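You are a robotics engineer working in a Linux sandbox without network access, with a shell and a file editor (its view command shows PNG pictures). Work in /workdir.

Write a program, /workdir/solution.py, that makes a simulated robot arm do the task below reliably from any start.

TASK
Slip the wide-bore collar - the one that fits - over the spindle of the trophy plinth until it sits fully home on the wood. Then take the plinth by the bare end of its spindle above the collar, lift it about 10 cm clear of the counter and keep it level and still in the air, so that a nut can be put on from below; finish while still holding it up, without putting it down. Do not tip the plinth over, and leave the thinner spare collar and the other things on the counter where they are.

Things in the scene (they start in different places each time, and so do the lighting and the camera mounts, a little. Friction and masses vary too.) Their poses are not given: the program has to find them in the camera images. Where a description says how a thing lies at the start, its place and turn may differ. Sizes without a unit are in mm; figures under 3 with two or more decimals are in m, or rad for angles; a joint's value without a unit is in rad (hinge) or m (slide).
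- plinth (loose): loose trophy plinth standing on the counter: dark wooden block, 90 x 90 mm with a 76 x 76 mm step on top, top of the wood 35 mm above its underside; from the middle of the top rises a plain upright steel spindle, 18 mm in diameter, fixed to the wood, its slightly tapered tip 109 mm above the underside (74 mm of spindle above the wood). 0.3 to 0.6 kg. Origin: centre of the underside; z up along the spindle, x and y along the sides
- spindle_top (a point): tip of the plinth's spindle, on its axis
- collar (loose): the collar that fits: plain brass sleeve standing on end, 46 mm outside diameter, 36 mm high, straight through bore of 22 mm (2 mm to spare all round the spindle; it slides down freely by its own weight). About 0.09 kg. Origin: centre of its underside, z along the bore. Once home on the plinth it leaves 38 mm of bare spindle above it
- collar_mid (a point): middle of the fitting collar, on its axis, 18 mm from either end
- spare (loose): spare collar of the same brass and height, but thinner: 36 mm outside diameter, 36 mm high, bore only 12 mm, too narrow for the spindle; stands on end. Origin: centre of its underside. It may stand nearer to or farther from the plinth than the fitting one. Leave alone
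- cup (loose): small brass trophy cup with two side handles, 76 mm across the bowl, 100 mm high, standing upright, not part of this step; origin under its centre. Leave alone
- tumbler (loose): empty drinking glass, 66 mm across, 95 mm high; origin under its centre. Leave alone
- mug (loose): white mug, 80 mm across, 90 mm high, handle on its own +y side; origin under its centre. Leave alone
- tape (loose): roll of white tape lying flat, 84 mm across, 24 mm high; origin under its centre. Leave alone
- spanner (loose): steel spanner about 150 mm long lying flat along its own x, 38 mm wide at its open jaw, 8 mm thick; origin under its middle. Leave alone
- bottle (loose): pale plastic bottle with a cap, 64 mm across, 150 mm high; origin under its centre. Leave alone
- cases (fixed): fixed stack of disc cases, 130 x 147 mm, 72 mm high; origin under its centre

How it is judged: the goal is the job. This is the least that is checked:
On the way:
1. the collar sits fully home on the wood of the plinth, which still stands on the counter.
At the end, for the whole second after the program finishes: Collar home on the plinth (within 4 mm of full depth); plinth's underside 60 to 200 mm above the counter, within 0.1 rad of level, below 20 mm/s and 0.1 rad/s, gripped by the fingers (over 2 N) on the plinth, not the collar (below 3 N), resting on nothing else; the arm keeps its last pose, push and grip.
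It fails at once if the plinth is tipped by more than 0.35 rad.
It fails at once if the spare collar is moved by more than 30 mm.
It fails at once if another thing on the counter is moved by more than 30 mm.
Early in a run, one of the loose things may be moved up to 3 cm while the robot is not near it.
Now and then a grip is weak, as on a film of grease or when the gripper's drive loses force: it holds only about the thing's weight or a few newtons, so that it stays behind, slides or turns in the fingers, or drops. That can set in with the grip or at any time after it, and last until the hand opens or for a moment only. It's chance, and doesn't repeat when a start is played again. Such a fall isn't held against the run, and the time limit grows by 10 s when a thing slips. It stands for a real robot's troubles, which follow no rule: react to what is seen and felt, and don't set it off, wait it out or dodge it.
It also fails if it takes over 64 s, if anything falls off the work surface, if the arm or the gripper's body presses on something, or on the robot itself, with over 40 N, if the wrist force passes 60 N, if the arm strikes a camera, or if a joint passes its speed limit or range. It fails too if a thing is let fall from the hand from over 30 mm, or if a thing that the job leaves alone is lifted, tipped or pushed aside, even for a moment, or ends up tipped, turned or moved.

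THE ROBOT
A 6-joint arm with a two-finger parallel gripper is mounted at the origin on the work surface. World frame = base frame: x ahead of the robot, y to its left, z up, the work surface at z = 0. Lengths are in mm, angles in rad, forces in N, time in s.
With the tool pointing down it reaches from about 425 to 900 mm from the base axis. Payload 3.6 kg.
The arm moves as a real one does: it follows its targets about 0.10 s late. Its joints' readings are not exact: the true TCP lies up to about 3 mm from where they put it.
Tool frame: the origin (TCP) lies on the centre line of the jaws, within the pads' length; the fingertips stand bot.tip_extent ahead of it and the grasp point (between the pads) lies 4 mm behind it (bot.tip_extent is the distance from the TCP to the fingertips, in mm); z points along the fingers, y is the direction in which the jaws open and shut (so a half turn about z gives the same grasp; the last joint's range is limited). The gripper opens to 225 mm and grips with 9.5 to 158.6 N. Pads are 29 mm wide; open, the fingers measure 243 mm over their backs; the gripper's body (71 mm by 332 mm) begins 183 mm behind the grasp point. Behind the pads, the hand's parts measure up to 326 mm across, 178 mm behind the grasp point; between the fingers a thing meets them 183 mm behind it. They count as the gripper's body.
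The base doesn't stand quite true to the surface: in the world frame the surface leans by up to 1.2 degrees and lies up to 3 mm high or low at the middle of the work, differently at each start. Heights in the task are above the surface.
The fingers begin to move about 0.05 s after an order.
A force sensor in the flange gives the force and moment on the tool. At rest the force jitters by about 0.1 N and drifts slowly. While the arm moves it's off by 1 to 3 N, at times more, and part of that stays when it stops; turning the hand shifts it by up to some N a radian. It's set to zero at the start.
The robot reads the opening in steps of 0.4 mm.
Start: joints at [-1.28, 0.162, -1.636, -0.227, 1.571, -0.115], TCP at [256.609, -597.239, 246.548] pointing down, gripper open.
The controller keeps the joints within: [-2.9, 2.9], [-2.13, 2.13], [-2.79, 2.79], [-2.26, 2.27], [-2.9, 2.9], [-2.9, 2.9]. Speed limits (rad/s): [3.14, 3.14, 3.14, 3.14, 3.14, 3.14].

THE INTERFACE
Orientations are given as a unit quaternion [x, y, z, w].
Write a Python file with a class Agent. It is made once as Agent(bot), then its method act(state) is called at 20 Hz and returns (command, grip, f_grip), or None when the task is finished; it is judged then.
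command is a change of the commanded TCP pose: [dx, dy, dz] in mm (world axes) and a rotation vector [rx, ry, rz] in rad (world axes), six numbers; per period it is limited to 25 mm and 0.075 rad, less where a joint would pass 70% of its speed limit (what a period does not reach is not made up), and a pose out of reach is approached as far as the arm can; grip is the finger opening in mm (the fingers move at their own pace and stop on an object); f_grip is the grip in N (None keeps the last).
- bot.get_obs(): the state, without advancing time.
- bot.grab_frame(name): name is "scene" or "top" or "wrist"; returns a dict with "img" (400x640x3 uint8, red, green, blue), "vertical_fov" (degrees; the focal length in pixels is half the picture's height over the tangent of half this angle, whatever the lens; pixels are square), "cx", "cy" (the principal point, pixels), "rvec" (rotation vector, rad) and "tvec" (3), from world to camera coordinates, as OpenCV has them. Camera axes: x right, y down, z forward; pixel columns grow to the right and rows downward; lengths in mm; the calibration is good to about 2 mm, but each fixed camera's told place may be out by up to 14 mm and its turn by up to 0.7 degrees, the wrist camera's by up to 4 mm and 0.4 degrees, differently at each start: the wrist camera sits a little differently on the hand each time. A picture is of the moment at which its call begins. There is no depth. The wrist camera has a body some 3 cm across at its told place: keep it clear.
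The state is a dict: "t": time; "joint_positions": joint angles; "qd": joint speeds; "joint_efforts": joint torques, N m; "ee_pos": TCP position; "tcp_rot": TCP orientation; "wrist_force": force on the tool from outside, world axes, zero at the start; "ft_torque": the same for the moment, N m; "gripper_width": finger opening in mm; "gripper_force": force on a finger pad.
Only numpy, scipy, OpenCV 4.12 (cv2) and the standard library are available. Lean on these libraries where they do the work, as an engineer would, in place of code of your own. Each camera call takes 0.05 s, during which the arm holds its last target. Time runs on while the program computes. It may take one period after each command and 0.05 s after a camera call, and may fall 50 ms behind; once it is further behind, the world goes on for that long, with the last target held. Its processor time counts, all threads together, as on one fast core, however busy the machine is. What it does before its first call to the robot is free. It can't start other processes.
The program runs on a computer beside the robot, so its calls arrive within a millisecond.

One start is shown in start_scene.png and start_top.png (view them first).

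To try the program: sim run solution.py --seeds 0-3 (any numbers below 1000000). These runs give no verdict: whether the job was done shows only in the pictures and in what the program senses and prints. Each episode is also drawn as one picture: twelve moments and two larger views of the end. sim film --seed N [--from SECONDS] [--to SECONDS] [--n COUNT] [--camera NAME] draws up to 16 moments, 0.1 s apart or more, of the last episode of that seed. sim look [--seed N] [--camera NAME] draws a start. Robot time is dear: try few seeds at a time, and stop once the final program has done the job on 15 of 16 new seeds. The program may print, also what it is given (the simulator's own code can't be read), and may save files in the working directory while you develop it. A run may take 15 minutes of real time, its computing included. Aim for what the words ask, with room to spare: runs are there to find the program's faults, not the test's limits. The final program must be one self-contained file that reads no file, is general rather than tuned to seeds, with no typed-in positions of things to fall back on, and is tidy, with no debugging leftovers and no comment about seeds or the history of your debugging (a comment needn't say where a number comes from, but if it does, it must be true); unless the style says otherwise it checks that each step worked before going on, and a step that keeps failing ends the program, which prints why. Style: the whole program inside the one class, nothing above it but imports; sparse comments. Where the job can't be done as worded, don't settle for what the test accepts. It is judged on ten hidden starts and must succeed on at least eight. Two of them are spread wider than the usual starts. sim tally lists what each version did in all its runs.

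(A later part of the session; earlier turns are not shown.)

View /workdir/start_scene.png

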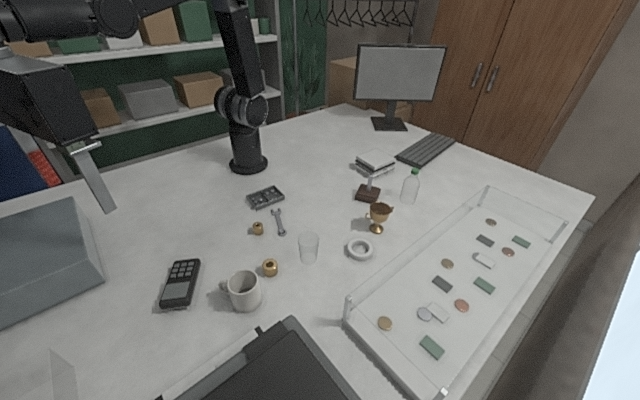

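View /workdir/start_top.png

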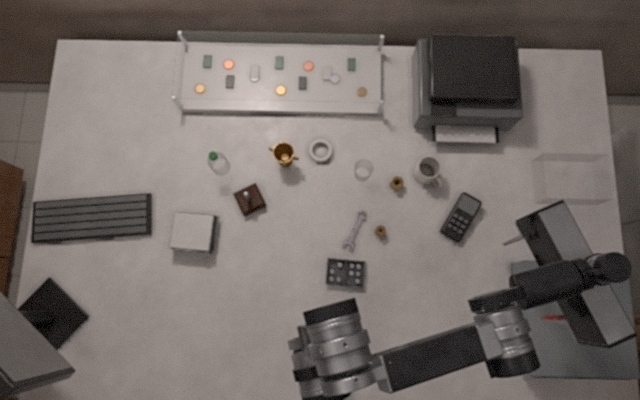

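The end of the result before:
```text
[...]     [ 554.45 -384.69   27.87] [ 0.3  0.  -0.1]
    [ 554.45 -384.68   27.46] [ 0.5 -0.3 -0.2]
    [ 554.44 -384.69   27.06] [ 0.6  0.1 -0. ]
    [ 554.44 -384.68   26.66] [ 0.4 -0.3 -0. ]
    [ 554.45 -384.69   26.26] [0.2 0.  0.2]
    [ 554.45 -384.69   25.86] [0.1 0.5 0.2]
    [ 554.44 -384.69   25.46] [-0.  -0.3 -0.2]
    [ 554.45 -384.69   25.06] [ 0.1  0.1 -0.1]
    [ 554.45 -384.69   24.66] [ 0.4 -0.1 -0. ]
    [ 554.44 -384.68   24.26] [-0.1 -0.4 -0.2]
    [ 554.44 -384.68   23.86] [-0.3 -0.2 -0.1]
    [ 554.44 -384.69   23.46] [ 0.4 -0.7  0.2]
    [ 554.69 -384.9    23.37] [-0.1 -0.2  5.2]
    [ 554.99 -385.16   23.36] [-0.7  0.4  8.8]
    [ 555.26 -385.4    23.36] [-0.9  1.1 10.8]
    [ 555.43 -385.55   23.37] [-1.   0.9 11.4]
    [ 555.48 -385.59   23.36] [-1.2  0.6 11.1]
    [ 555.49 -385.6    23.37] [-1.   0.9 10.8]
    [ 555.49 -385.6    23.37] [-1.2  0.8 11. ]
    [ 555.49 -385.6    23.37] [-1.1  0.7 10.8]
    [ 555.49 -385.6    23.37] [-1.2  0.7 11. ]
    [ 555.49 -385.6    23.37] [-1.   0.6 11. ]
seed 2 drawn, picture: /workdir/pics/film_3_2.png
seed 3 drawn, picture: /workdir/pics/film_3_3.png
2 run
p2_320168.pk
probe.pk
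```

```bash
cd /workdir; python3 -c "
import cv2,numpy as np,pickle
L,T=pickle.load(open('d/p2_320168.pk','rb'))
I=[cv2.putText(cv2.resize(f['img'][80:280,220:420,::-1],None,fx=2,fy=2,interpolation=cv2.INTER_CUBIC),n,(5,20),0,.7,(0,255,255)) for n,s,f in L[1:]]
I+=[I[0]*0]*2
cv2.imwrite('m.png',np.vstack([np.hstack(I[k:k+4]) for k in (0,4,8)]))
for s in T[::6]:print(round(s['t'],2),s['ee_pos'].round(1),s['wrist_force'].round(1),s['gripper_width'],round(s['gripper_force'],1))
"; sim film --seed 2 --from 6 --to 17 --n 16 --camera wrist
```

View /workdir/m.png

```text
0.0 [ 256.5 -596.9  246. ] [0. 0. 0.] 224.774 0.0
0.35 [ 264.4 -585.2  243.1] [-2.  -2.3  0. ] 197.09799999999998 0.0
0.65 [ 302.1 -533.8  235. ] [-1.6  0.1  0.6] 156.332 0.0
0.95 [ 357.1 -457.3  221.7] [-0.2  0.   0.8] 115.94 0.0
1.25 [ 418.4 -371.7  206.6] [ 0.   0.  -0.6] 81.15799999999999 0.0
1.55 [ 475.  -293.8  196.8] [ 1.1  2.1 -0.1] 80.036 0.0
1.85 [ 513.2 -238.4  186.6] [1.2 2.5 0.1] 80.036 0.0
2.15 [ 523.  -221.1  178.7] [-0.1  0.6 -0.1] 80.036 0.0
2.5 [ 524.9 -222.2  180. ] [-0.9  1.5 -0. ] 80.036 0.0
2.8 [ 552.3 -238.3  181.9] [-1.4  1.5 -1.3] 80.036 0.0
3.1 [ 588.6 -259.1  182.1] [2.2 0.1 0.1] 80.036 0.0
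3.4 [ 588.7 -259.   181. ] [0.3 1.  0.4] 80.036 0.0
3.75 [ 590.6 -260.   171. ] [-0.2  1.2  4.2] 80.036 0.0
4.05 [ 589.6 -259.5  110.1] [ 1.8  0.2 -1.2] 80.036 0.0
4.35 [ 588.4 -258.8   71.9] [ 0.2  1.2 -1.1] 80.036 0.0
4.65 [ 587.5 -258.2   70.4] [0.7 0.9 0.7] 80.036 0.0
5.0 [ 587.3 -258.1   58.4] [-0.3  1.1 -0.3] 80.036 0.0
5.3 [ 586.6 -257.7   28.8] [-0.1  1.4 -1.3] 80.036 0.0
5.6 [ 587.  -257.9   23.3] [-0.1  1.2  0.5] 80.036 0.0
5.95 [ 587.  -257.9   23.3] [-0.2  1.6  0.7] 71.80799999999999 0.0
6.25 [ 587.  -257.9   23.3] [0.  1.  0.6] 45.254 40.0
6.6 [ 587.  -257.9   23.3] [-0.2  1.   0.9] 44.879999999999995 5.5
6.9 [ 582.7 -255.4   48.1] [-0.1  1.2 -1.2] 34.782000000000004 0.0
7.2 [ 584.5 -256.5  122.3] [0.4 0.7 0.8] 29.919999999999998 0.0
7.5 [ 585.6 -257.1  172.1] [0.2 1.1 1.9] 29.919999999999998 0.0
7.8 [ 586.7 -257.8  178.2] [-0.2  1.2 -0. ] 29.919999999999998 0.0
8.15 [ 581.4 -251.2  183. ] [ 2.2 -2.8  1.7] 29.919999999999998 0.0
8.45 [ 543.2 -192.8  182.6] [ 2.1 -1.7 -0.4] 29.919999999999998 0.0
8.75 [ 490.8 -107.8  185.4] [ 1.6  1.1 -0.8] 29.919999999999998 0.0
9.05 [435.6 -22.  185.6] [-0.7  1.6  0.9] 29.919999999999998 0.0
9.35 [399.4  33.7 185.5] [-0.5  4.   1.8] 29.919999999999998 0.0
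9.65 [391.2  43.1 182.4] [-0.   1.4  0.6] 29.919999999999998 0.0
10.0 [388.3  43.8 178.3] [-2.7  1.8  2.3] 29.919999999999998 0.0
10.3 [387.9  44.5 145.5] [ 0.4  1.3 -2.3] 29.919999999999998 0.0
10.6 [389.3  44.6 140. ] [-0.7  1.6  0.5] 29.919999999999998 0.0
10.95 [392.3  45.7 135.3] [-3.5  1.3 -1.8] 29.919999999999998 0.0
11.25 [425.7  49.  135.8] [ 0.9  2.1 -0.3] 29.919999999999998 0.0
11.55 [430.9  49.1 138.8] [-0.5  1.7  0.3] 29.919999999999998 0.0
11.9 [443.7  50.  149.8] [-2.   1.4 -0.4] 29.919999999999998 0.0
12.2 [475.8  53.5 178.9] [1.9 1.3 2.2] 29.919999999999998 0.0
12.5 [477.6  54.1 180.9] [-0.3  1.2 -0.1] 29.919999999999998 0.0
12.85 [479.   49.6 180.6] [-1.2  6.1  1.2] 29.919999999999998 0.0
13.15 [497.2  -8.5 178.6] [0.6 3.  0.7] 29.919999999999998 0.0
13.45 [ 530.9 -102.2  178.4] [-0.8  1.6  0.3] 29.919999999999998 0.0
13.75 [ 566.3 -196.3  179.7] [ 0.6 -0.6 -0.9] 29.919999999999998 0.0
14.05 [ 586.1 -252.4  179.8] [ 1.4 -1.2  0.5] 29.919999999999998 0.0
14.35 [ 587.4 -257.9  179.9] [0.2 1.4 0.2] 29.919999999999998 0.0
14.65 [ 588.9 -259.2  176.1] [0.5 1.2 5.2] 29.919999999999998 0.0
14.95 [ 589.5 -259.7  118.9] [-1.1  0.1  1.2] 29.919999999999998 0.0
15.25 [ 589.1 -259.7   51.7] [-1.1  1.7 -2.1] 29.919999999999998 0.0
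15.55 [ 593.6 -262.2   38.6] [-3.9  3.2 34.6] 29.919999999999998 16.9
15.85 [ 593.7 -262.3   38.6] [-4.7  3.4 34.9] 29.919999999999998 16.7
16.15 [ 595.2 -263.2   38.6] [-5.   3.4 46. ] 29.919999999999998 22.8
picture: /workdir/pics/part_0_2.png
```

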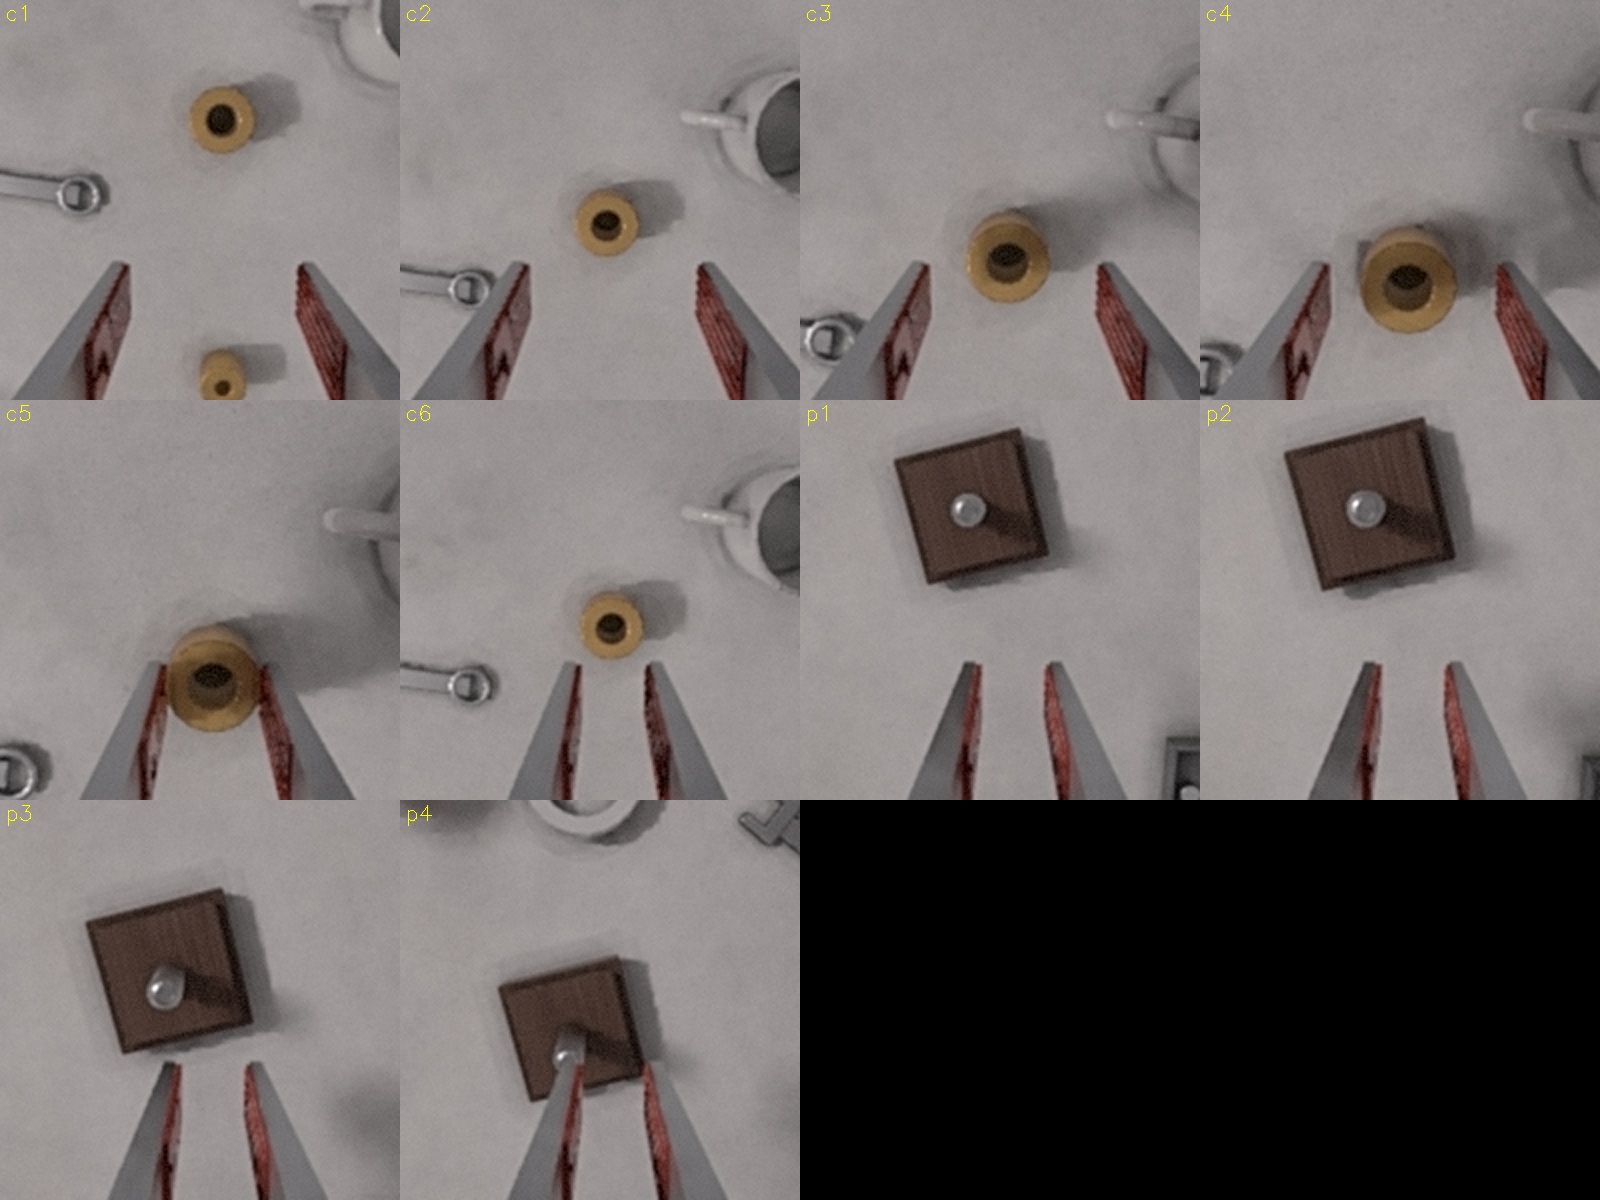

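```bash
cd /workdir; cat > solution.py <<'E'
import cv2
import numpy as np
from scipy import ndimage
from scipy.optimize import least_squares
from scipy.spatial.transform import Rotation


class Agent:
    """Fits the wide-bore collar on the plinth's spindle, then holds the plinth up by the spindle.

    The steps are generators that yield one motion command per period. Lengths are in mm.
    """

    DT = 0.05
    COLLAR_R, BORE_R, COLLAR_H = 23.0, 11.0, 36.0
    SPINDLE_R, SPINDLE_TOP, WOOD_TOP, PLINTH_SIDE = 9.0, 109.0, 35.0, 90.0
    TRAVEL_Z = 180.0            # fingertips and a held collar clear the tallest thing
    HEIGHT_DOUBT = 14.0         # lean of the counter plus arm and camera errors
    REACH = (410.0, 890.0)
    OPEN, STRADDLE = 66.0, 29.0
    COLLAR_GRIP, SPINDLE_GRIP = 40.0, 70.0
    LIFT = 100.0
    TRIES = 4

    class Setback(Exception):
        """A step did not work."""

    def __init__(self, bot):
        self.bot = bot
        self.tip = bot.tip_extent
        self.state = None
        self.target = None      # commanded x, y, z, yaw
        self.park = None
        self.width, self.force = self.OPEN, self.COLLAR_GRIP
        self.held_width = None
        self.camera_offset = None
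        self.collar_leads = []  # places to look for the collar, best first
        self.plinth_xy = None
        self.jaw_offset = 0.0   # where the wrist camera sees the middle of the jaws, along tool y
        self.nudge = np.zeros(2)
        self.steps = self.job()

    def act(self, state):
        self.state = state
        try:
            command = next(self.steps, None)
        except self.Setback as why:
            print(f"Giving up: {why}")
            return None
        return None if command is None else (command, self.width, self.force)

    # ---- the job

    def job(self):
        self.target = np.r_[self.pos, self.yaw]
        self.park = self.target.copy()
        self.camera_offset = self.to_tool(self.look("wrist")["centre"])
        yield from self.persist("finding the parts", self.survey)
        yield from self.persist("fitting the collar", self.fit_collar)
        yield from self.persist("lifting the plinth", self.lift_plinth)
        print("Done: the collar is home and the plinth is held up.")

    def persist(self, name, step):
        for attempt in range(self.TRIES):
            try:
                yield from step(attempt)
                return
            except self.Setback as why:
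                print(f"{self.state['t']:.1f} s, {name}: {why}")
                yield from self.withdraw()
        raise self.Setback(f"{name} failed {self.TRIES} times")

    def survey(self, attempt=0):
        """Rough places of the plinth and of anything that may be the collar, from above."""
        if np.linalg.norm(self.target - self.park) > 1:
            yield from self.move(self.park[:3], self.park[3])
        view = self.look("top")
        brass, wood = (
            [b for b in self.blobs(view, [0, 0, 30], self.REACH[1], 3.0, kind)
             if self.REACH[0] - 40 < np.linalg.norm(b[0]) < self.REACH[1]]
            for kind in ("brass", "wood"))
        brass = sorted((b for b in brass if 25 < b[1] < 70), key=lambda b: abs(b[1] - 50))
        wood = sorted((b for b in wood if 60 < b[1] < 120), key=lambda b: abs(b[1] - self.PLINTH_SIDE))
        if not wood or not brass:
            raise self.Setback("the top camera does not show both the plinth and a collar")
        self.plinth_xy = wood[0][0]
        self.collar_leads = [b[0] for b in brass[:3]]

    def fit_collar(self, attempt):
        ring, view = yield from self.find_collar()
        spindle = self.see_spindle(view, ring[:2])
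        if spindle is not None and np.linalg.norm(spindle[:2] - ring[:2]) < 6:
            self.plinth_xy = spindle[:2]
            yield from self.straddle_spindle()
            return
        grasp = yield from self.pick_collar(ring, view)
        try:
            yield from self.thread_collar(grasp)
        except self.Setback:
            yield from self.return_collar(grasp)
            raise
        yield from self.feel_collar_home(self.pos[2] - grasp["in_hand"][2])

    def find_collar(self):
        for surveyed in (False, True):
            if surveyed:
                yield from self.survey()
            for xy in self.collar_leads:
                yield from self.camera_over(xy, self.best_yaw(xy))
                view = self.look("wrist")
                ring = self.see_ring(view, [*xy, self.COLLAR_H], 90)
                if ring is not None:
                    self.collar_leads = [ring[0][:2]]
                    return ring[0], view
        raise self.Setback("the wide-bore collar is not to be seen standing on end")

    def pick_collar(self, ring, view):
        yaw = self.best_yaw(ring[:2], self.clutter(view, ring))
        yield from self.camera_over(ring[:2], yaw)
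        above = self.sight_ring(ring, 40)
        top = above["point"]
        yield from self.move([*self.hand_over(top), self.TRAVEL_Z], settle=False)
        top = self.triangulate(above, self.sight_ring(top, 15))
        yield from self.move([*self.hand_over(top), top[2] + self.tip + 20])
        top = self.triangulate(above, self.sight_ring(top, 15))

        z = top[2] - self.COLLAR_H + self.tip + 8
        if (yield from self.lower(self.hand_over(top), [(z + 8, 50), (z, 20)])):
            if self.pos[2] > z + 12:
                raise self.Setback("the fingers met something on the way down to the collar")
            yield from self.rise(4)
        yield from self.settle()
        top = self.triangulate(above, self.sight_ring(top, 8))
        yield from self.close(2 * self.COLLAR_R, self.COLLAR_GRIP)
        held = self.sight_ring(top, 12)
        grasp = {"pose": self.target.copy(), "in_hand": self.to_tool(held["point"]), "scale": held["scale"]}
        self.jaw_offset = grasp["in_hand"][1]
        return grasp

    def collar_in_hand(self, grasp):
        """Middle of the collar's top face in the tool frame, allowing for a slight slide."""
        self.check_held()
        first = grasp["in_hand"]
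        seen = self.sight_ring(self.pos + self.rot @ first, 12)
        ray = self.to_tool(seen["point"]) - self.camera_offset
        now = self.camera_offset + ray * grasp["scale"] / seen["scale"]
        if np.abs(now - first)[:2].max() > 2 or abs(now[2] - first[2]) > 12:
            raise self.Setback("the collar has shifted in the fingers")
        if now[2] - first[2] < 4:
            return self.camera_offset + ray
        return now

    def thread_collar(self, grasp):
        x, y, z, _ = grasp["pose"]
        yield from self.move([x, y, z + 15], watch=self.check_firm)
        self.collar_in_hand(grasp)
        yield from self.move([x, y, self.TRAVEL_Z], watch=self.check_firm, settle=False)
        for _ in range(self.TRIES):
            spindle = yield from self.find_spindle(self.check_held)
            in_hand = self.collar_in_hand(grasp)
            xy = (spindle - self.rot @ in_hand)[:2] + self.nudge
            drop = in_hand[2] + self.COLLAR_H
            entry, home, doubt = self.SPINDLE_TOP + drop, self.WOOD_TOP + drop, self.HEIGHT_DOUBT
            yield from self.move([*xy, self.TRAVEL_Z], watch=self.check_held, settle=False)
            yield from self.move([*xy, entry + doubt + 4], watch=self.check_held)
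            self.collar_in_hand(grasp)
            stages = [(entry - doubt, 20), (home + doubt, 40), (home - doubt - 4, 18)]
            push = yield from self.lower(xy, stages, self.check_held)
            if not push:
                raise self.Setback("the collar never met the wood")
            if self.pos[2] < home + doubt:
                return
            print(f"{self.state['t']:.1f} s: the collar caught on the spindle, aiming again")
            self.nudge += 2 * np.array(push[:2]) / max(np.hypot(*push[:2]), 1.0)
            yield from self.move([*xy, self.TRAVEL_Z], watch=self.check_held)
        raise self.Setback("the collar keeps catching on the spindle")

    def return_collar(self, grasp):
        """Stand the collar back where it came from if it is still in the hand, else note where it went."""
        x, y, z, yaw = grasp["pose"]
        try:
            self.check_held()
            if np.linalg.norm(self.target[:2] - (x, y)) > 5:
                yield from self.move([*self.target[:2], self.TRAVEL_Z], watch=self.check_held, settle=False)
                yield from self.move([x, y, self.TRAVEL_Z], yaw, watch=self.check_held, settle=False)
            yield from self.set_down(z, 30)
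        except self.Setback:
            self.collar_leads = [self.pos[:2]]

    def feel_collar_home(self, top_z):
        """Let go, then press the collar with the fingertips on both sides of the spindle."""
        yield from self.open(self.OPEN - 6)
        yield from self.move([*self.target[:2], top_z + self.tip + 12], settle=False)
        yield from self.press_collar(self.target[:2])

    def straddle_spindle(self):
        self.width = self.OPEN
        spindle = yield from self.find_spindle()
        xy = self.hand_over(spindle)
        yield from self.move([*xy, self.TRAVEL_Z], settle=False)
        yield from self.move([*xy, self.WOOD_TOP + self.COLLAR_H + self.tip + self.HEIGHT_DOUBT + 4])
        yield from self.press_collar(xy)

    def press_collar(self, xy):
        self.width = self.STRADDLE
        yield from self.wait_for(lambda: self.state["gripper_width"] < self.STRADDLE + 1, 1.0)
        yield from self.settle()
        home = self.WOOD_TOP + self.COLLAR_H + self.tip
        touched = yield from self.lower(xy, [(home - self.HEIGHT_DOUBT - 4, 16)])
        if not touched or abs(self.pos[2] - home) > self.HEIGHT_DOUBT:
            self.collar_leads = [self.pos[:2]]
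            raise self.Setback("the fingertips did not find the collar down on the wood")
        yield from self.rise(5)
        if self.see_brass_below() is None:
            raise self.Setback("the collar is not to be seen round the spindle")

    def lift_plinth(self, attempt):
        if attempt:
            yield from self.straddle_spindle()
        yield from self.close(2 * self.SPINDLE_R, self.SPINDLE_GRIP)
        x, y, z, _ = self.target
        unloaded = yield from self.mean_force()
        mark = self.see_brass_below()
        try:
            for height, pause in ((12, 0.1), (self.LIFT, 0.5)):
                yield from self.move([x, y, z + height], speed=90, watch=self.check_firm)
                load = unloaded - (yield from self.mean_force(pause, self.check_firm))
                now = self.see_brass_below()
                if load[2] < 1.5:
                    raise self.Setback("the plinth's weight is not on the hand")
                if mark is None or now is None or np.linalg.norm(now - mark) > 2:
                    raise self.Setback("the plinth has shifted in the fingers")
            self.check_firm()
        except self.Setback:
            yield from self.set_down(z, 30)
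            raise

    # ---- aiming

    def find_spindle(self, watch=None):
        """Bring the wrist camera right over the spindle, where errors of height do not matter."""
        yaw = self.best_yaw(self.plinth_xy)
        for _ in range(self.TRIES):
            yield from self.camera_over(self.plinth_xy, yaw, watch)
            view = self.look("wrist")
            tip = self.see_spindle(view, self.plinth_xy)
            if tip is not None:
                shift = np.linalg.norm(tip[:2] - self.plinth_xy)
                self.plinth_xy = tip[:2]
                if shift < 4:
                    return tip
                continue
            block = self.see_plinth(view, self.plinth_xy)
            if block is not None:
                self.plinth_xy = block
        raise self.Setback("the spindle's tip is not to be seen")

    def camera_stand(self, xy, yaw):
        """Where the TCP must be for the wrist camera to stand over xy."""
        return xy - (self.tool_rotation(yaw) @ self.camera_offset)[:2]

    def camera_over(self, xy, yaw, watch=None):
        stand = self.camera_stand(xy, yaw)
        radius = np.linalg.norm(stand)
        yield from self.move([*(stand * np.clip(radius, *self.REACH) / radius), self.TRAVEL_Z], yaw, watch=watch)

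    def hand_over(self, point):
        return (point - self.tool_rotation(self.target[3]) @ [0, self.jaw_offset, 0])[:2]

    def best_yaw(self, xy, clutter=lambda yaw: 0.0):
        bearing = np.arctan2(xy[1], xy[0])

        def cost(yaw):
            out_of_reach = max(0.0, self.REACH[0] + 10 - np.linalg.norm(self.camera_stand(xy, yaw)))
            return clutter(yaw) + out_of_reach / 20 + 0.3 * abs(yaw - self.target[3]) + 0.4 * abs(yaw - bearing)

        return min(bearing + np.linspace(-1.8, 1.8, 37), key=cost)

    def clutter(self, view, centre):
        """Cost of a yaw: how many edges of other things lie about where the fingers would go."""
        image, xy = self.rectify(view, centre, 90, 1.5)
        edges = ndimage.gaussian_gradient_magnitude(np.log(image.mean(2) + 0.05), 1.0)
        d = xy - centre[:2]
        near = np.linalg.norm(d, axis=2)
        weight = np.clip((edges - 0.008) / 0.02, 0, 1) * (near > self.COLLAR_R + 10)
        own_fingers = image[..., 0] > 1.6 * image[..., 1]
        weight[ndimage.binary_dilation(own_fingers, iterations=8)] = 0

        def cost(yaw):
            along, across = np.abs(d @ self.tool_rotation(yaw)[:2, :2]).transpose(2, 0, 1)
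            gap = np.hypot(np.maximum(along - 15, 0), np.maximum(np.abs(across - self.OPEN / 2 - 5) - 5, 0))
            return (weight * np.exp(-(gap / 20) ** 2)).sum() / 15

        return cost

    # ---- vision

    def look(self, camera):
        frame = self.bot.grab_frame(camera)
        rot = Rotation.from_rotvec(np.ravel(frame["rvec"])).as_matrix()
        image = frame["img"].astype(np.float32)
        counter = np.median(image[60:280:4, 120:520:4].reshape(-1, 3), axis=0)
        return {"image": image / counter, "rot": rot, "centre": -rot.T @ np.ravel(frame["tvec"]),
                "focal": image.shape[0] / 2 / np.tan(np.radians(frame["vertical_fov"]) / 2),
                "principal": np.array([frame["cx"], frame["cy"]])}

    @staticmethod
    def rectify(view, centre, half, step):
        """The picture laid on the level plane through centre, and the x, y of each of its cells."""
        ticks = np.arange(-half, half + step / 2, step)
        xy = np.dstack(np.meshgrid(centre[0] + ticks, centre[1] + ticks, indexing="ij"))
        rays = (np.dstack([xy, np.full(xy.shape[:2], centre[2])]) - view["centre"]) @ view["rot"].T
        pixels = (rays[..., :2] / rays[..., 2:] * view["focal"] + view["principal"]).astype(np.float32)
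        return cv2.remap(view["image"], pixels, None, cv2.INTER_LINEAR, borderValue=(1, 1, 1)), xy

    def blobs(self, view, centre, half, step, kind):
        """Middle and root of the area of each brass or wooden patch."""
        image, xy = self.rectify(view, centre, half, step)
        r, g, b = cv2.split(cv2.GaussianBlur(image, (0, 0), 1.0))
        total = r + g + b + 0.15
        mask = (r - b > 0.05 * total) & (g - b > 0.7 * (r - g))
        if kind == "wood":
            mask = (r - g > 0.02 * total) & (r < 1.9 * g) & (total < 2.2) & ~mask
            mask = ndimage.binary_opening(mask, iterations=2)
        _, _, stats, middles = cv2.connectedComponentsWithStats(ndimage.binary_fill_holes(mask).astype(np.uint8))
        return [(xy[0, 0] + middle[::-1] * step, np.sqrt(area) * step)
                for middle, area in zip(middles[1:], stats[1:, cv2.CC_STAT_AREA])]

    def match_circles(self, view, guess, span, feature, inner, outer, rims):
        """Find a bright annulus or disc, then fit circles with a common middle to its rims.

        rims(middle) lists (radius, angles, +1 or -1 as the feature rises or falls outwards).
        Returns the middle, the radii, the match score and the median misfit.
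        """
        step, margin = 0.5, outer + 5
        image, xy = self.rectify(view, guess, span + margin, step)
        level = cv2.GaussianBlur(feature(*cv2.split(image)), (0, 0), 1.2)
        ticks = np.arange(-margin, margin + step / 2, step)
        radius = np.hypot(*np.meshgrid(ticks, ticks))
        template = ((radius >= inner) & (radius <= outer)).astype(np.float32)
        _, score, _, corner = cv2.minMaxLoc(cv2.matchTemplate(level, template, cv2.TM_CCOEFF_NORMED))
        middle = xy[0, 0] + np.array(corner[::-1]) * step + margin
        for reach in (3.0, 2.0):
            traces, sizes = [], []
            for size, angles, sign in rims(middle):
                outward = np.c_[np.cos(angles), np.sin(angles)]
                points = middle + outward[:, None] * (size + np.arange(-reach, reach, 0.1))[:, None]
                profile = ndimage.map_coordinates(level, np.moveaxis((points - xy[0, 0]) / step, 2, 0), order=1)
                slope = ndimage.gaussian_filter1d(sign * profile, 4, order=1, mode="nearest")
                traces.append(points[np.arange(len(angles)), slope.argmax(1)])
                sizes.append(size)
            fit = least_squares(
                lambda p: np.concatenate([np.linalg.norm(t - p[:2], axis=1) - r for t, r in zip(traces, p[2:])]),
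                np.r_[middle, sizes], loss="cauchy", f_scale=0.5)
            middle = fit.x[:2]
        return middle, fit.x[2:], score, np.median(np.abs(fit.fun))

    def see_ring(self, view, guess, span):
        """Middle of the wide-bore collar's top face on the plane of guess, and its size over the true one."""
        angles = np.linspace(0, 2 * np.pi, 72, endpoint=False)

        def rims(middle):
            away = middle - view["centre"][:2]
            outline = np.cos(angles) * away[0] + np.sin(angles) * away[1] > -self.COLLAR_R / 2
            return [(self.BORE_R, angles, 1), (self.COLLAR_R, angles[outline], -1)]

        middle, (bore, outer), score, misfit = self.match_circles(
            view, guess, span, lambda r, g, b: g - b, self.BORE_R, self.COLLAR_R, rims)
        if score < 0.55 or misfit > 0.7 or abs(bore - self.BORE_R) > 2 or abs(outer - self.COLLAR_R) > 2.5:
            return None
        return np.r_[middle, guess[2]], (bore + outer) / (self.BORE_R + self.COLLAR_R)

    def sight_ring(self, guess, span):
        view = self.look("wrist")
        ring = self.see_ring(view, guess, span)
        if ring is None:
            raise self.Setback("the collar is not where it should be")
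        return {"point": ring[0], "scale": ring[1], "eye": view["centre"]}

    def triangulate(self, *sights):
        rays = [(s["point"] - s["eye"]) / np.linalg.norm(s["point"] - s["eye"]) for s in sights]
        across = [np.eye(3) - np.outer(ray, ray) for ray in rays]
        point = np.linalg.solve(sum(across), sum(a @ s["eye"] for a, s in zip(across, sights)))
        if not -2 * self.HEIGHT_DOUBT < point[2] - self.COLLAR_H < self.WOOD_TOP + self.HEIGHT_DOUBT:
            raise self.Setback("the views of the collar do not agree")
        return point

    def see_plinth(self, view, xy):
        blocks = [b for b in self.blobs(view, [*xy, 25], 130, 1.5, "wood") if 65 < b[1] < 115]
        return max(blocks, key=lambda b: b[1])[0] if blocks else None

    def see_spindle(self, view, xy):
        block = self.see_plinth(view, xy)
        if block is None:
            return None
        angles = np.linspace(0, 2 * np.pi, 48, endpoint=False)
        middle, (radius,), score, misfit = self.match_circles(
            view, [*block, self.SPINDLE_TOP - 3], 14, lambda r, g, b: np.minimum(b - 0.6 * r, 0.3),
            0, self.SPINDLE_R, lambda _: [(self.SPINDLE_R, angles, -1)])
        if score < 0.55 or misfit > 0.7 or abs(radius - self.SPINDLE_R) > 1.8:
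            return None
        return np.r_[middle, self.SPINDLE_TOP]

    def see_brass_below(self):
        """Middle of the brass that shows just under the fingertips, in the tool frame."""
        below = self.pos - [0, 0, self.tip + 5]
        image, xy = self.rectify(self.look("wrist"), below, 42, 0.5)
        r, g, b = cv2.split(cv2.GaussianBlur(image, (0, 0), 1.5))
        brass = ndimage.binary_opening((g - b > 0.05 * (r + g + b + 0.15)) & (g - b > 0.7 * (r - g)), iterations=3)
        if brass.sum() * 0.5 ** 2 < 200:
            return None
        return self.to_tool(np.r_[xy[brass].mean(0), below[2]])

    # ---- hand

    def close(self, expected, force):
        self.width, self.force = 0.0, force
        yield from self.wait_for(lambda: self.state["gripper_force"] > 0.8 * force, 1.0)
        yield from self.pause(0.15)
        self.held_width = self.state["gripper_width"]
        if abs(self.held_width - expected) > 4:
            raise self.Setback(f"the fingers closed to {self.held_width:.0f} mm, not {expected:.0f}")
        self.check_firm()

    def open(self, width):
        self.width = width
        yield from self.wait_for(lambda: self.state["gripper_width"] > width - 3, 1.0)

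    def check_held(self):
        if self.state["gripper_width"] < self.held_width - 5:
            self.width = self.OPEN
            raise self.Setback("the part slipped out of the fingers")

    def check_firm(self):
        self.check_held()
        if self.state["gripper_force"] < 0.4 * self.force:
            raise self.Setback("the grip has gone weak")

    def set_down(self, z, slide):
        """Lower a part picked up at height z, which may have slid down in the fingers, until it stands."""
        if self.width > 0:
            raise self.Setback("the part slipped out of the fingers")
        xy = self.target[:2].copy()
        yield from self.move([*xy, min(z + slide, self.pos[2])], watch=self.check_held, settle=False)
        yield from self.pause(0.25, self.check_held)
        yield from self.lower(xy, [(z - 1, 25)], self.check_held)

    def withdraw(self):
        yield from self.open(self.OPEN)
        yield from self.move([*self.target[:2], max(self.target[2], self.TRAVEL_Z)], settle=False)

    # ---- arm

    @property
    def pos(self):
        return np.array(self.state["ee_pos"])

    @property
    def rot(self):
        return Rotation.from_quat(self.state["tcp_rot"]).as_matrix()

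    @property
    def yaw(self):
        return np.arctan2(self.rot[1, 0], self.rot[0, 0])

    @staticmethod
    def tool_rotation(yaw):
        return Rotation.from_euler("xz", [np.pi, yaw]).as_matrix()

    def to_tool(self, point):
        return self.rot.T @ (point - self.pos)

    def step_to(self, pose):
        change = pose - self.target
        self.target = np.array(pose)
        return np.r_[change[:3], 0, 0, change[3]]

    def move(self, point, yaw=None, speed=330, watch=None, settle=True):
        start = self.target.copy()
        change = np.r_[point, start[3] if yaw is None else yaw] - start
        distance = np.linalg.norm(change[:3])
        duration = max(1.5 * distance / speed, 1.5 * abs(change[3]) / 1.3, np.sqrt(6 * distance / 1200), 0.15)
        for u in np.linspace(0, 1, int(np.ceil(duration / self.DT)) + 1)[1:]:
            yield self.step_to(start + change * u * u * (3 - 2 * u))
            if watch:
                watch()
        if settle:
            yield from self.settle(watch)

    def rise(self, height):
        yield from self.move([*self.target[:2], self.pos[2] + height])

    def settle(self, watch=None):
        yield from self.pause(0.15, watch)
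        yield from self.wait_for(lambda: np.abs(self.state["qd"]).max() < 0.012, 0.7, watch)

    def wait_for(self, ready, limit, watch=None):
        for _ in range(round(limit / self.DT)):
            if ready():
                return
            yield np.zeros(6)
            if watch:
                watch()

    def pause(self, duration, watch=None):
        yield from self.wait_for(lambda: False, duration, watch)

    def mean_force(self, duration=0.1, watch=None):
        readings = []
        for _ in range(round(duration / self.DT)):
            yield from self.pause(self.DT, watch)
            readings.append(self.state["wrist_force"])
        return np.mean(readings, axis=0)

    def lower(self, xy, stages, watch=None):
        """Go down on the line through xy, by stages of (height, speed). Returns the force of a touch, if any."""
        free = yield from self.mean_force(watch=watch)
        self.target[:2] = xy
        speed = 0.0
        for z, top_speed in stages:
            while self.target[2] > z:
                speed += np.clip(top_speed - speed, -8, 8)
                command = self.step_to(self.target - [0, 0, speed * self.DT, 0])
                command[:2] += 0.2 * (xy - self.pos[:2])
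                yield command
                if watch:
                    watch()
                push = self.state["wrist_force"] - free
                if push[2] > 4:
                    yield self.step_to(np.r_[xy, self.pos[2], self.target[3]])
                    return tuple(push)
        return None
E
cat > t3.py <<'E'
import pickle,numpy as np,time,solution
class B: tip_extent=8
class A(solution.Agent):
    def match_circles(s,*a):
        r=super().match_circles(*a); print('    mc',r[0].round(2),r[1].round(2),round(r[2],2),round(r[3],2)); return r
b=B();a=A(b)
L,T=pickle.load(open('d/p2_320168.pk','rb'))
S={}
for n,st,f in L:
    b.grab_frame=lambda _:f; a.state=st; t=time.time(); v=a.look('x'); print(n)
    if n=='top':
        a.target=a.park=np.zeros(4); list(a.survey()); print(a.plinth_xy,a.collar_leads)
    elif n[0]=='c':
        S[n]=a.sight_ring([590,-258,36],90 if n=='c1' else 15)
        if n!='c1': print(a.triangulate(S['c1'],S[n]))
        else:
            c=a.clutter(v,S[n]['point']); print([(round(y,1),round(c(y),1)) for y in np.arange(-2,1.3,.3)])
            print(a.see_ring(v,[425,-185,36],30))
    else: print(a.see_plinth(v,[476,54]),a.see_spindle(v,[476,54]))
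    print('  t',round(time.time()-t,3))
for s in T:
    if 6.3<s['t']<7: print(round(s['t'],2),s['ee_pos'][2].round(1),s['gripper_width'],round(s['gripper_force'],2))
E
python3 t3.py
```

```text
top
[476.79220779  54.51298701] [array([ 605.42045455, -255.68181818]), array([ 422.32467532, -183.42207792])]
  t 0.152
c1
    mc [ 587.33 -258.03] [10.37 21.95] 0.88 0.18
[(np.float64(-2.0), np.float64(9.4)), (np.float64(-1.7), np.float64(7.7)), (np.float64(-1.4), np.float64(9.1)), (np.float64(-1.1), np.float64(12.8)), (np.float64(-0.8), np.float64(17.7)), (np.float64(-0.5), np.float64(22.6)), (np.float64(-0.2), np.float64(25.8)), (np.float64(0.1), np.float64(24.7)), (np.float64(0.4), np.float64(20.4)), (np.float64(0.7), np.float64(15.4)), (np.float64(1.0), np.float64(11.0))]
    mc [ 411.76 -185.12] [ 9.37 21.4 ] 0.49 0.07
None
  t 0.091
c2
    mc [ 588.58 -257.38] [10.17 21.86] 0.88 0.11
[ 587.45923572 -257.55743994   31.66272979]
  t 0.025
c3
    mc [ 589.27 -257.5 ] [10.81 21.84] 0.87 0.1
[ 587.40806489 -257.4740669    29.81271077]
  t 0.024
c4
    mc [ 589.49 -257.9 ] [10.72 21.8 ] 0.85 0.08
[ 587.30448959 -257.60129919   29.26749471]
  t 0.024
c5
    mc [ 589.38 -260.1 ] [10.66 21.83] 0.83 0.16
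[ 586.69289288 -258.55807047   25.86657549]
  t 0.023
c6
    mc [ 583.63 -258.39] [10.28 21.88] 0.88 0.12
[ 587.59135175 -258.78122003   53.57311887]
  t 0.025
p1
    mc [467.91  75.58] [9.41] 0.93 0.2
[467.32030371  76.92154106] [467.91491071  75.5789661  109.        ]
  t 0.026
p2
    mc [467.91  75.7 ] [9.38] 0.94 0.18
[467.39300758  76.93723673] [467.90596363  75.69744606 109.        ]
  t 0.025
p3
    mc [468.52  76.45] [9.6] 0.89 0.32
[467.46828047  77.46160267] [468.51667243  76.44659984 109.        ]
  t 0.029
p4
    mc [472.36  77.07] [9.16] 0.73 0.44
[456.21484935  67.83715925] [472.36048626  77.06727002 109.        ]
  t 0.039
6.35 23.3 45.254 39.99
6.4 23.3 45.254 39.99
6.45 23.3 45.254 39.99
6.5 23.3 44.879999999999995 9.36
6.6 23.3 44.879999999999995 5.45
6.65 23.3 44.879999999999995 5.4
6.7 23.5 44.879999999999995 5.39
6.75 25.1 44.879999999999995 5.39
6.8 30.1 44.879999999999995 5.38
6.85 38.1 43.757999999999996 0.6
6.9 48.1 34.782000000000004 0.0
6.95 59.3 31.79 0.0
```

```bash
cd /workdir; python3 - <<'E'
s=open('solution.py').read()
s=s.replace('''        own_fingers = image[..., 0] > 1.6 * image[..., 1]
        weight[ndimage.binary_dilation(own_fingers, iterations=8)] = 0
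''','')
s=s.replace("if score < 0.55 or misfit > 0.7 or abs(bore","if score < 0.66 or misfit > 0.7 or abs(bore")
s=s.replace("(bore + outer) / (self.BORE_R + self.COLLAR_R)","outer / self.COLLAR_R")
open('solution.py','w').write(s)
E
cat > hook.txt <<'E'

import pickle, inspect
Base = Agent
class Agent(Base):
    def __init__(s, bot):
        super().__init__(bot); s.log=[]; s.tr=[]; s.id=None
    def P(s,*a): print('  %.2f'%s.state['t'],*[np.round(x,2) if not isinstance(x,(str,type(None))) else x for x in a])
    def act(s, st):
        r=super().act(st); s.tr.append((st,s.target.copy()))
        if r is None or (st['t']>60 and len(s.tr)%20==0):
            pickle.dump((s.log,s.tr),open('d/r_%s.pk'%s.id,'wb'))
        return r
    def look(s,c):
        v=super().look(c)
        if s.id is None: s.id='%05d'%(abs(v['centre'].sum()*1e3)%1e5); print('id',s.id)
        s.log.append((inspect.stack(0)[1].function if 0 else c,s.state,dict(v,image=v['image'].astype(np.float16)))); return v
    def match_circles(s,*a):
        r=super().match_circles(*a)
        if VERB or r[2]<.78 or r[3]>.4: s.P('mc',len(s.log)-1,*r)
        return r
    def triangulate(s,*a):
        r=super().triangulate(*a)
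        if VERB: s.P('tri',r)
        return r
    def collar_in_hand(s,g):
        r=super().collar_in_hand(g); s.P('inhand',r,r-g['in_hand']); return r
    def see_brass_below(s):
        r=super().see_brass_below(); s.P('brass',r,'F',s.state['wrist_force'],s.state['gripper_width']); return r
    def lower(s,xy,stages,watch=None):
        n=len(s.tr); r=yield from super().lower(xy,stages,watch)
        F=np.array([t[0]['wrist_force'] for t in s.tr[n:-1]]); F-=F[0]
        s.P('lower',s.pos,'yaw',s.target[3],'to',stages[-1][0],'push',r,'maxF',np.abs(F).max(0)); return r
E
cat > mk.sh <<'E'
#!/bin/bash
# mk.sh verbose [extra]
(cat solution.py; echo "VERB=$1"; cat hook.txt; [ -n "$2" ] && cat $2) > dev.py; true
E
chmod +x mk.sh; ./mk.sh 1; sim run dev.py --seeds 1-3
```

```text
seed 1: ran (30.52 s, 0.07 s of it while the program computed)
  peaks (forces smoothed over 0.04 s; joint_speed as a share of its limit): {'wrist_N': 27.8, 'joint_speed': 0.39}
  printed:
    id 48928
      2.62 mc 2 [ 592.98 -223.31] [10.89 21.96] 0.9 0.13
      3.52 mc 3 [ 594.36 -222.73] [10.84 22.02] 0.9 0.13
      4.27 mc 4 [ 586.13 -240.04] [10.78 21.97] 0.81 0.24
      4.27 tri [ 590.97 -231.69   44.5 ]
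      5.42 mc 5 [ 588.24 -242.1 ] [10.93 21.79] 0.88 0.07
      5.42 tri [ 589.56 -231.42   29.43]
      6.52 lower [ 592.43 -233.15   39.95] yaw -0.66 to 9.43 push [-6.51  1.35 26.9 ] maxF [1.21 0.57 1.29]
    6.5 s, fitting the collar: the fingers met something on the way down to the collar
      8.32 mc 6 [ 583.95 -239.89] [10.85 22.04] 0.9 0.13
      9.17 mc 7 [ 585.19 -239.45] [10.9  22.02] 0.9 0.13
      9.92 mc 8 [ 586.04 -238.86] [10.85 21.95] 0.9 0.13
      9.92 tri [ 585.48 -239.05   34.17]
      11.07 mc 9 [ 585.58 -239.29] [11.19 21.91] 0.9 0.09
      11.07 tri [ 585.31 -239.3    33.4 ]
      12.47 lower [ 585.26 -239.46   15.42] yaw -0.69 to 13.4 push None maxF [0.99 0.97 1.4 ]
      12.62 mc 10 [ 585.42 -239.41] [11.34 21.94] 0.9 0.06
      12.62 tri [ 585.25 -239.38   32.93]
      13.07 mc 11 [ 586.71 -237.33] [11.41 21.93] 0.9 0.09
      13.67 mc 12 [ 585.84 -236.03] [11.44 21.94] 0.9 0.1
      13.67 inhand [ -0.32  -2.51 -19.23] [ 0.02  0.02 -0.  ]
      17.22 mc 13 [472.93 238.43] [9.57] 0.91 0.38
      17.82 mc 14 [473.54 237.94] [9.07] 0.95 0.07
      17.82 mc 15 [397.34 198.35] [11.65 22.08] 0.72 0.16
      17.82 inhand [  0.45  -2.86 -19.23] [ 0.79 -0.32 -0.  ]
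      19.32 mc 16 [474.72 238.97] [11.53 22.07] 0.75 0.13
      19.32 inhand [  0.28  -3.09 -19.22] [ 0.62 -0.55  0.  ]
      23.22 lower [475.13 236.24  50.29] yaw 0.51 to 33.77 push [-2.79 -3.84 11.39] maxF [1.42 1.44 0.81]
      25.47 lower [475.04 234.39  78.03] yaw 0.51 to 61.0 push [-4.56 -0.82 17.92] maxF [1.04 0.53 1.46]
      25.82 brass [ 5.52 -2.55 12.97] F [2.97 7.51 7.74] 29.17
      26.32 brass [16.35 -4.05 12.92] F [ 1.89  6.61 11.74] 16.83
      26.97 brass [16.36 -3.78 12.98] F [ 0.33  6.78 -5.41] 16.83
      29.17 brass [16.38 -4.77 13.  ] F [ 0.95  7.2  -5.24] 16.83
    Done: the collar is home and the plinth is held up.
seed 2: ran (68.78 s, 0.07 s of it while the program computed)
  peaks (forces smoothed over 0.04 s; joint_speed as a share of its limit): {'wrist_N': 16.84, 'joint_speed': 0.44}
  printed:
    id 48923
      2.67 mc 2 [ 587.19 -257.86] [10.34 21.97] 0.88 0.13
      4.47 mc 3 [ 589.92 -252.89] [10.19 21.99] 0.88 0.16
      5.17 mc 4 [ 591.14 -253.65] [10.17 21.86] 0.88 0.09
      5.17 tri [ 590.56 -252.84   31.74]
      6.38 mc 5 [ 591.43 -253.13] [10.79 21.91] 0.9 0.1
      6.38 tri [ 590.69 -252.83   30.68]
      7.72 lower [ 590.9  -252.08   12.77] yaw -1.61 to 10.68 push None maxF [0.79 0.69 1.58]
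      7.88 mc 6 [ 591.47 -252.94] [11.04 21.93] 0.9 0.07
      7.88 tri [ 590.71 -252.83   30.33]
      8.32 mc 7 [ 589.38 -253.46] [11.08 21.94] 0.89 0.12
      8.93 mc 8 [ 588.1 -253.1] [11.25 21.94] 0.89 0.06
      8.93 inhand [  0.23   1.22 -19.59] [0.01 0.04 0.  ]
      11.88 mc 9 [466.88  79.27] [9.66] 0.92 0.3
      12.53 mc 10 [466.05  79.7 ] [9.13] 0.95 0.07
      12.53 mc 11 [398.54 130.6 ] [11.41 22.25] 0.81 0.15
      17.27 lower [ 590.88 -252.37   11.84] yaw -1.61 to 9.24 push None maxF [0.78 0.8  1.48]
    17.3 s, fitting the collar: the collar has shifted in the fingers
      20.23 mc 12 [ 585.91 -257.93] [10.43 21.98] 0.88 0.11
      22.23 mc 13 [ 588.91 -252.24] [10.35 21.98] 0.88 0.13
      22.93 mc 14 [ 590.1  -253.28] [10.11 21.9 ] 0.88 0.11
      22.93 tri [ 589.58 -252.23   30.57]
      24.12 mc 15 [ 590.54 -252.22] [10.78 21.91] 0.9 0.12
      24.12 tri [ 589.74 -252.25   30.96]
      25.48 lower [ 590.61 -252.92   12.84] yaw -1.71 to 10.96 push None maxF [1.11 0.78 1.53]
      25.62 mc 16 [ 590.64 -252.66] [11.04 21.91] 0.89 0.09
      25.62 tri [ 589.82 -252.26   29.97]
      26.07 mc 17 [ 589.62 -252.24] [11.09 21.95] 0.9 0.1
      26.68 mc 18 [ 588.42 -251.65] [11.22 21.98] 0.89 0.1
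      26.68 inhand [ -0.41   1.31 -18.86] [ 0.08  0.03 -0.  ]
      29.77 mc 19 [466.09  79.86] [9.08] 0.95 0.07
      29.77 mc 20 [400.38 135.47] [11.43 22.14] 0.8 0.15
      29.77 inhand [  0.41   1.13 -18.86] [ 0.9  -0.16  0.  ]
      31.38 mc 21 [467.23  80.21] [11.32 22.06] 0.79 0.14
      31.38 inhand [  0.31   0.93 -18.86] [ 0.81 -0.35  0.  ]
      35.27 lower [467.77  80.3   50.71] yaw -0.73 to 34.14 push [-6.53  0.05 17.01] maxF [0.84 1.07 1.01]
      37.52 lower [466.77  81.65  78.01] yaw -0.73 to 61.0 push [-2.74  1.22 13.48] maxF [2.04 1.11 1.76]
      37.88 brass [10.2   2.14 12.96] F [2.13 0.57 5.43] 29.17
      38.38 brass [13.36  2.92 12.97] F [ 0.2   0.62 -5.01] 16.83
      38.98 brass [13.23  2.93 13.01] F [ 0.31  0.72 -5.34] 16.83
      40.12 lower [465.28  80.76  86.16] yaw -0.73 to 82.01 push None maxF [2.7  0.7  2.06]
    40.1 s, lifting the plinth: the plinth's weight is not on the hand
      42.17 mc 25 [464.38  75.03] [8.76] 0.95 0.06
      42.73 mc 26 [464.42  74.93] [8.71] 0.95 0.09
      46.62 lower [466.31  76.49  77.99] yaw -0.73 to 61.0 push [-2.41  2.27  9.99] maxF [0.75 1.62 0.98]
      46.98 brass [ 7.81  2.53 12.97] F [2.36 0.64 5.16] 29.17
      47.48 brass [12.01  3.26 12.97] F [-0.04  0.51 -4.94] 16.83
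      48.08 brass [12.01  3.27 13.01] F [ 0.4   0.67 -5.32] 16.83
      49.23 lower [463.71  76.    86.  ] yaw -0.73 to 81.99 push None maxF [2.28 0.57 2.74]
    49.2 s, lifting the plinth: the plinth's weight is not on the hand
      51.27 mc 30 [462.8   73.95] [9.08] 0.95 0.21
      55.12 lower [464.87  74.67  78.04] yaw -0.74 to 61.0 push [-5.72 -2.06 14.56] maxF [1.46 0.81 1.75]
      55.48 brass [ 4.26 -1.18 12.98] F [2.07 0.25 5.28] 29.17
      55.98 brass [ 9.29  2.   12.98] F [-0.34  0.49 -5.01] 16.83
      56.58 brass [ 9.01  1.45 13.  ] F [-0.18  0.87 -5.32] 16.83
      57.73 lower [462.02  75.18  86.09] yaw -0.74 to 82.04 push None maxF [1.51 0.82 2.74]
    57.7 s, lifting the plinth: the plinth's weight is not on the hand
      59.83 mc 34 [462.65  72.33] [8.85] 0.94 0.13
      63.67 lower [464.57  73.96  77.97] yaw -0.84 to 61.0 push [-2.9   2.17 11.71] maxF [1.24 0.56 0.74]
      64.03 brass [ 6.11  0.45 12.98] F [1.43 0.21 6.01] 29.17
      64.53 brass [12.86  2.89 12.96] F [-0.23  1.54 -5.36] 16.83
      65.12 brass [12.99  3.05 13.  ] F [ 0.45  0.58 -5.54] 16.83
      66.28 lower [462.07  72.72  85.93] yaw -0.84 to 81.97 push None maxF [2.11 0.47 2.52]
    66.3 s, lifting the plinth: the plinth's weight is not on the hand
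    Giving up: lifting the plinth failed 4 times
seed 3: ran (44.2 s)
  peaks (forces smoothed over 0.04 s; joint_speed as a share of its limit): {'wrist_N': 18.41, 'joint_speed': 0.46}
  printed:
    id 48937
      1.90 mc 2 [ 554.59 -383.28] [10.26 22.02] 0.89 0.17
      3.90 mc 3 [ 536.85 -381.86] [10.2  22.07] 0.89 0.12
      4.65 mc 4 [ 537.57 -382.79] [ 9.94 21.94] 0.88 0.08
      4.65 tri [ 537.25 -382.16   34.25]
      5.80 mc 5 [ 537.04 -382.74] [10.44 21.98] 0.9 0.12
      5.80 tri [ 536.99 -382.02   32.1 ]
      7.20 lower [ 537.33 -381.4    14.02] yaw -2.0 to 12.1 push None maxF [0.71 0.92 1.59]
      7.35 mc 6 [ 537.01 -382.35] [10.74 22.01] 0.9 0.13
      7.35 tri [ 536.89 -381.97   31.27]
      7.85 mc 7 [ 536.86 -382.03] [10.83 22.08] 0.9 0.13
      8.45 mc 8 [ 535.85 -381.3 ] [10.91 22.12] 0.9 0.11
      8.45 inhand [  0.87   0.28 -18.97] [ 0.16 -0.06 -0.  ]
      12.25 mc 9 [496.2  172.79] [9.07] 0.92 0.13
      12.85 mc 10 [496.12 172.69] [9.09] 0.92 0.1
      12.85 mc 11 [412.78 144.34] [11.01 22.29] 0.87 0.19
      18.30 lower [ 536.9  -382.14   13.34] yaw -2.0 to 10.75 push None maxF [0.91 1.04 0.6 ]
    18.3 s, fitting the collar: the collar has shifted in the fingers
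      21.45 mc 12 [ 533.84 -383.77] [10.14 22.02] 0.89 0.12
      23.00 mc 13 [ 533.79 -385.16] [10.19 22.03] 0.89 0.15
      23.75 mc 14 [ 534.95 -384.59] [10.11 22.14] 0.88 0.14
      23.75 tri [ 533.75 -385.01   29.34]
      24.95 mc 15 [ 533.67 -385.55] [10.58 22.14] 0.88 0.2
      24.95 tri [ 533.82 -385.35   29.98]
      26.30 lower [ 533.11 -385.79   11.61] yaw 0.18 to 9.98 push None maxF [0.81 0.83 0.93]
      26.45 mc 16 [ 533.65 -385.85] [10.72 22.15] 0.86 0.18
      26.45 tri [ 533.84 -385.49   30.75]
      26.90 mc 17 [ 534.07 -385.8 ] [10.56 22.12] 0.82 0.24
      27.50 mc 18 [ 532.89 -384.95] [10.71 22.01] 0.81 0.24
      27.50 inhand [  0.64   0.06 -20.88] [-0.19  0.02  0.  ]
      31.25 mc 19 [496.12 172.85] [9.12] 0.94 0.09
      31.25 mc 20 [414.6  141.52] [11.13 21.98] 0.86 0.15
      31.25 inhand [  0.86   0.17 -20.88] [0.03 0.13 0.  ]
      32.80 mc 21 [496.81 172.35] [10.94 22.02] 0.84 0.18
      32.80 inhand [  0.96   0.21 -20.88] [0.13 0.17 0.  ]
      36.95 lower [496.19 173.64  44.4 ] yaw 0.33 to 32.12 push [-9.97 -3.   24.83] maxF [1.01 0.92 2.46]
      39.15 lower [495.08 172.48  75.73] yaw 0.33 to 61.0 push [-3.71  0.26 17.18] maxF [1.61 0.74 1.26]
      39.50 brass [12.41  0.16 12.93] F [0.28 0.62 5.09] 29.17
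      40.00 brass [15.16 -0.13 12.91] F [-2.05  1.48  8.25] 16.83
      40.65 brass [14.43 -0.08 12.99] F [-2.19 -0.04 -6.16] 16.83
      42.85 brass [15.62  0.03 13.  ] F [-1.6   0.12 -6.94] 16.83
    Done: the collar is home and the plinth is held up.
seed 1 drawn, picture: /workdir/pics/film_6_1.png
seed 2 drawn, picture: /workdir/pics/film_6_2.png
seed 3 drawn, picture: /workdir/pics/film_6_3.png
3 run
```

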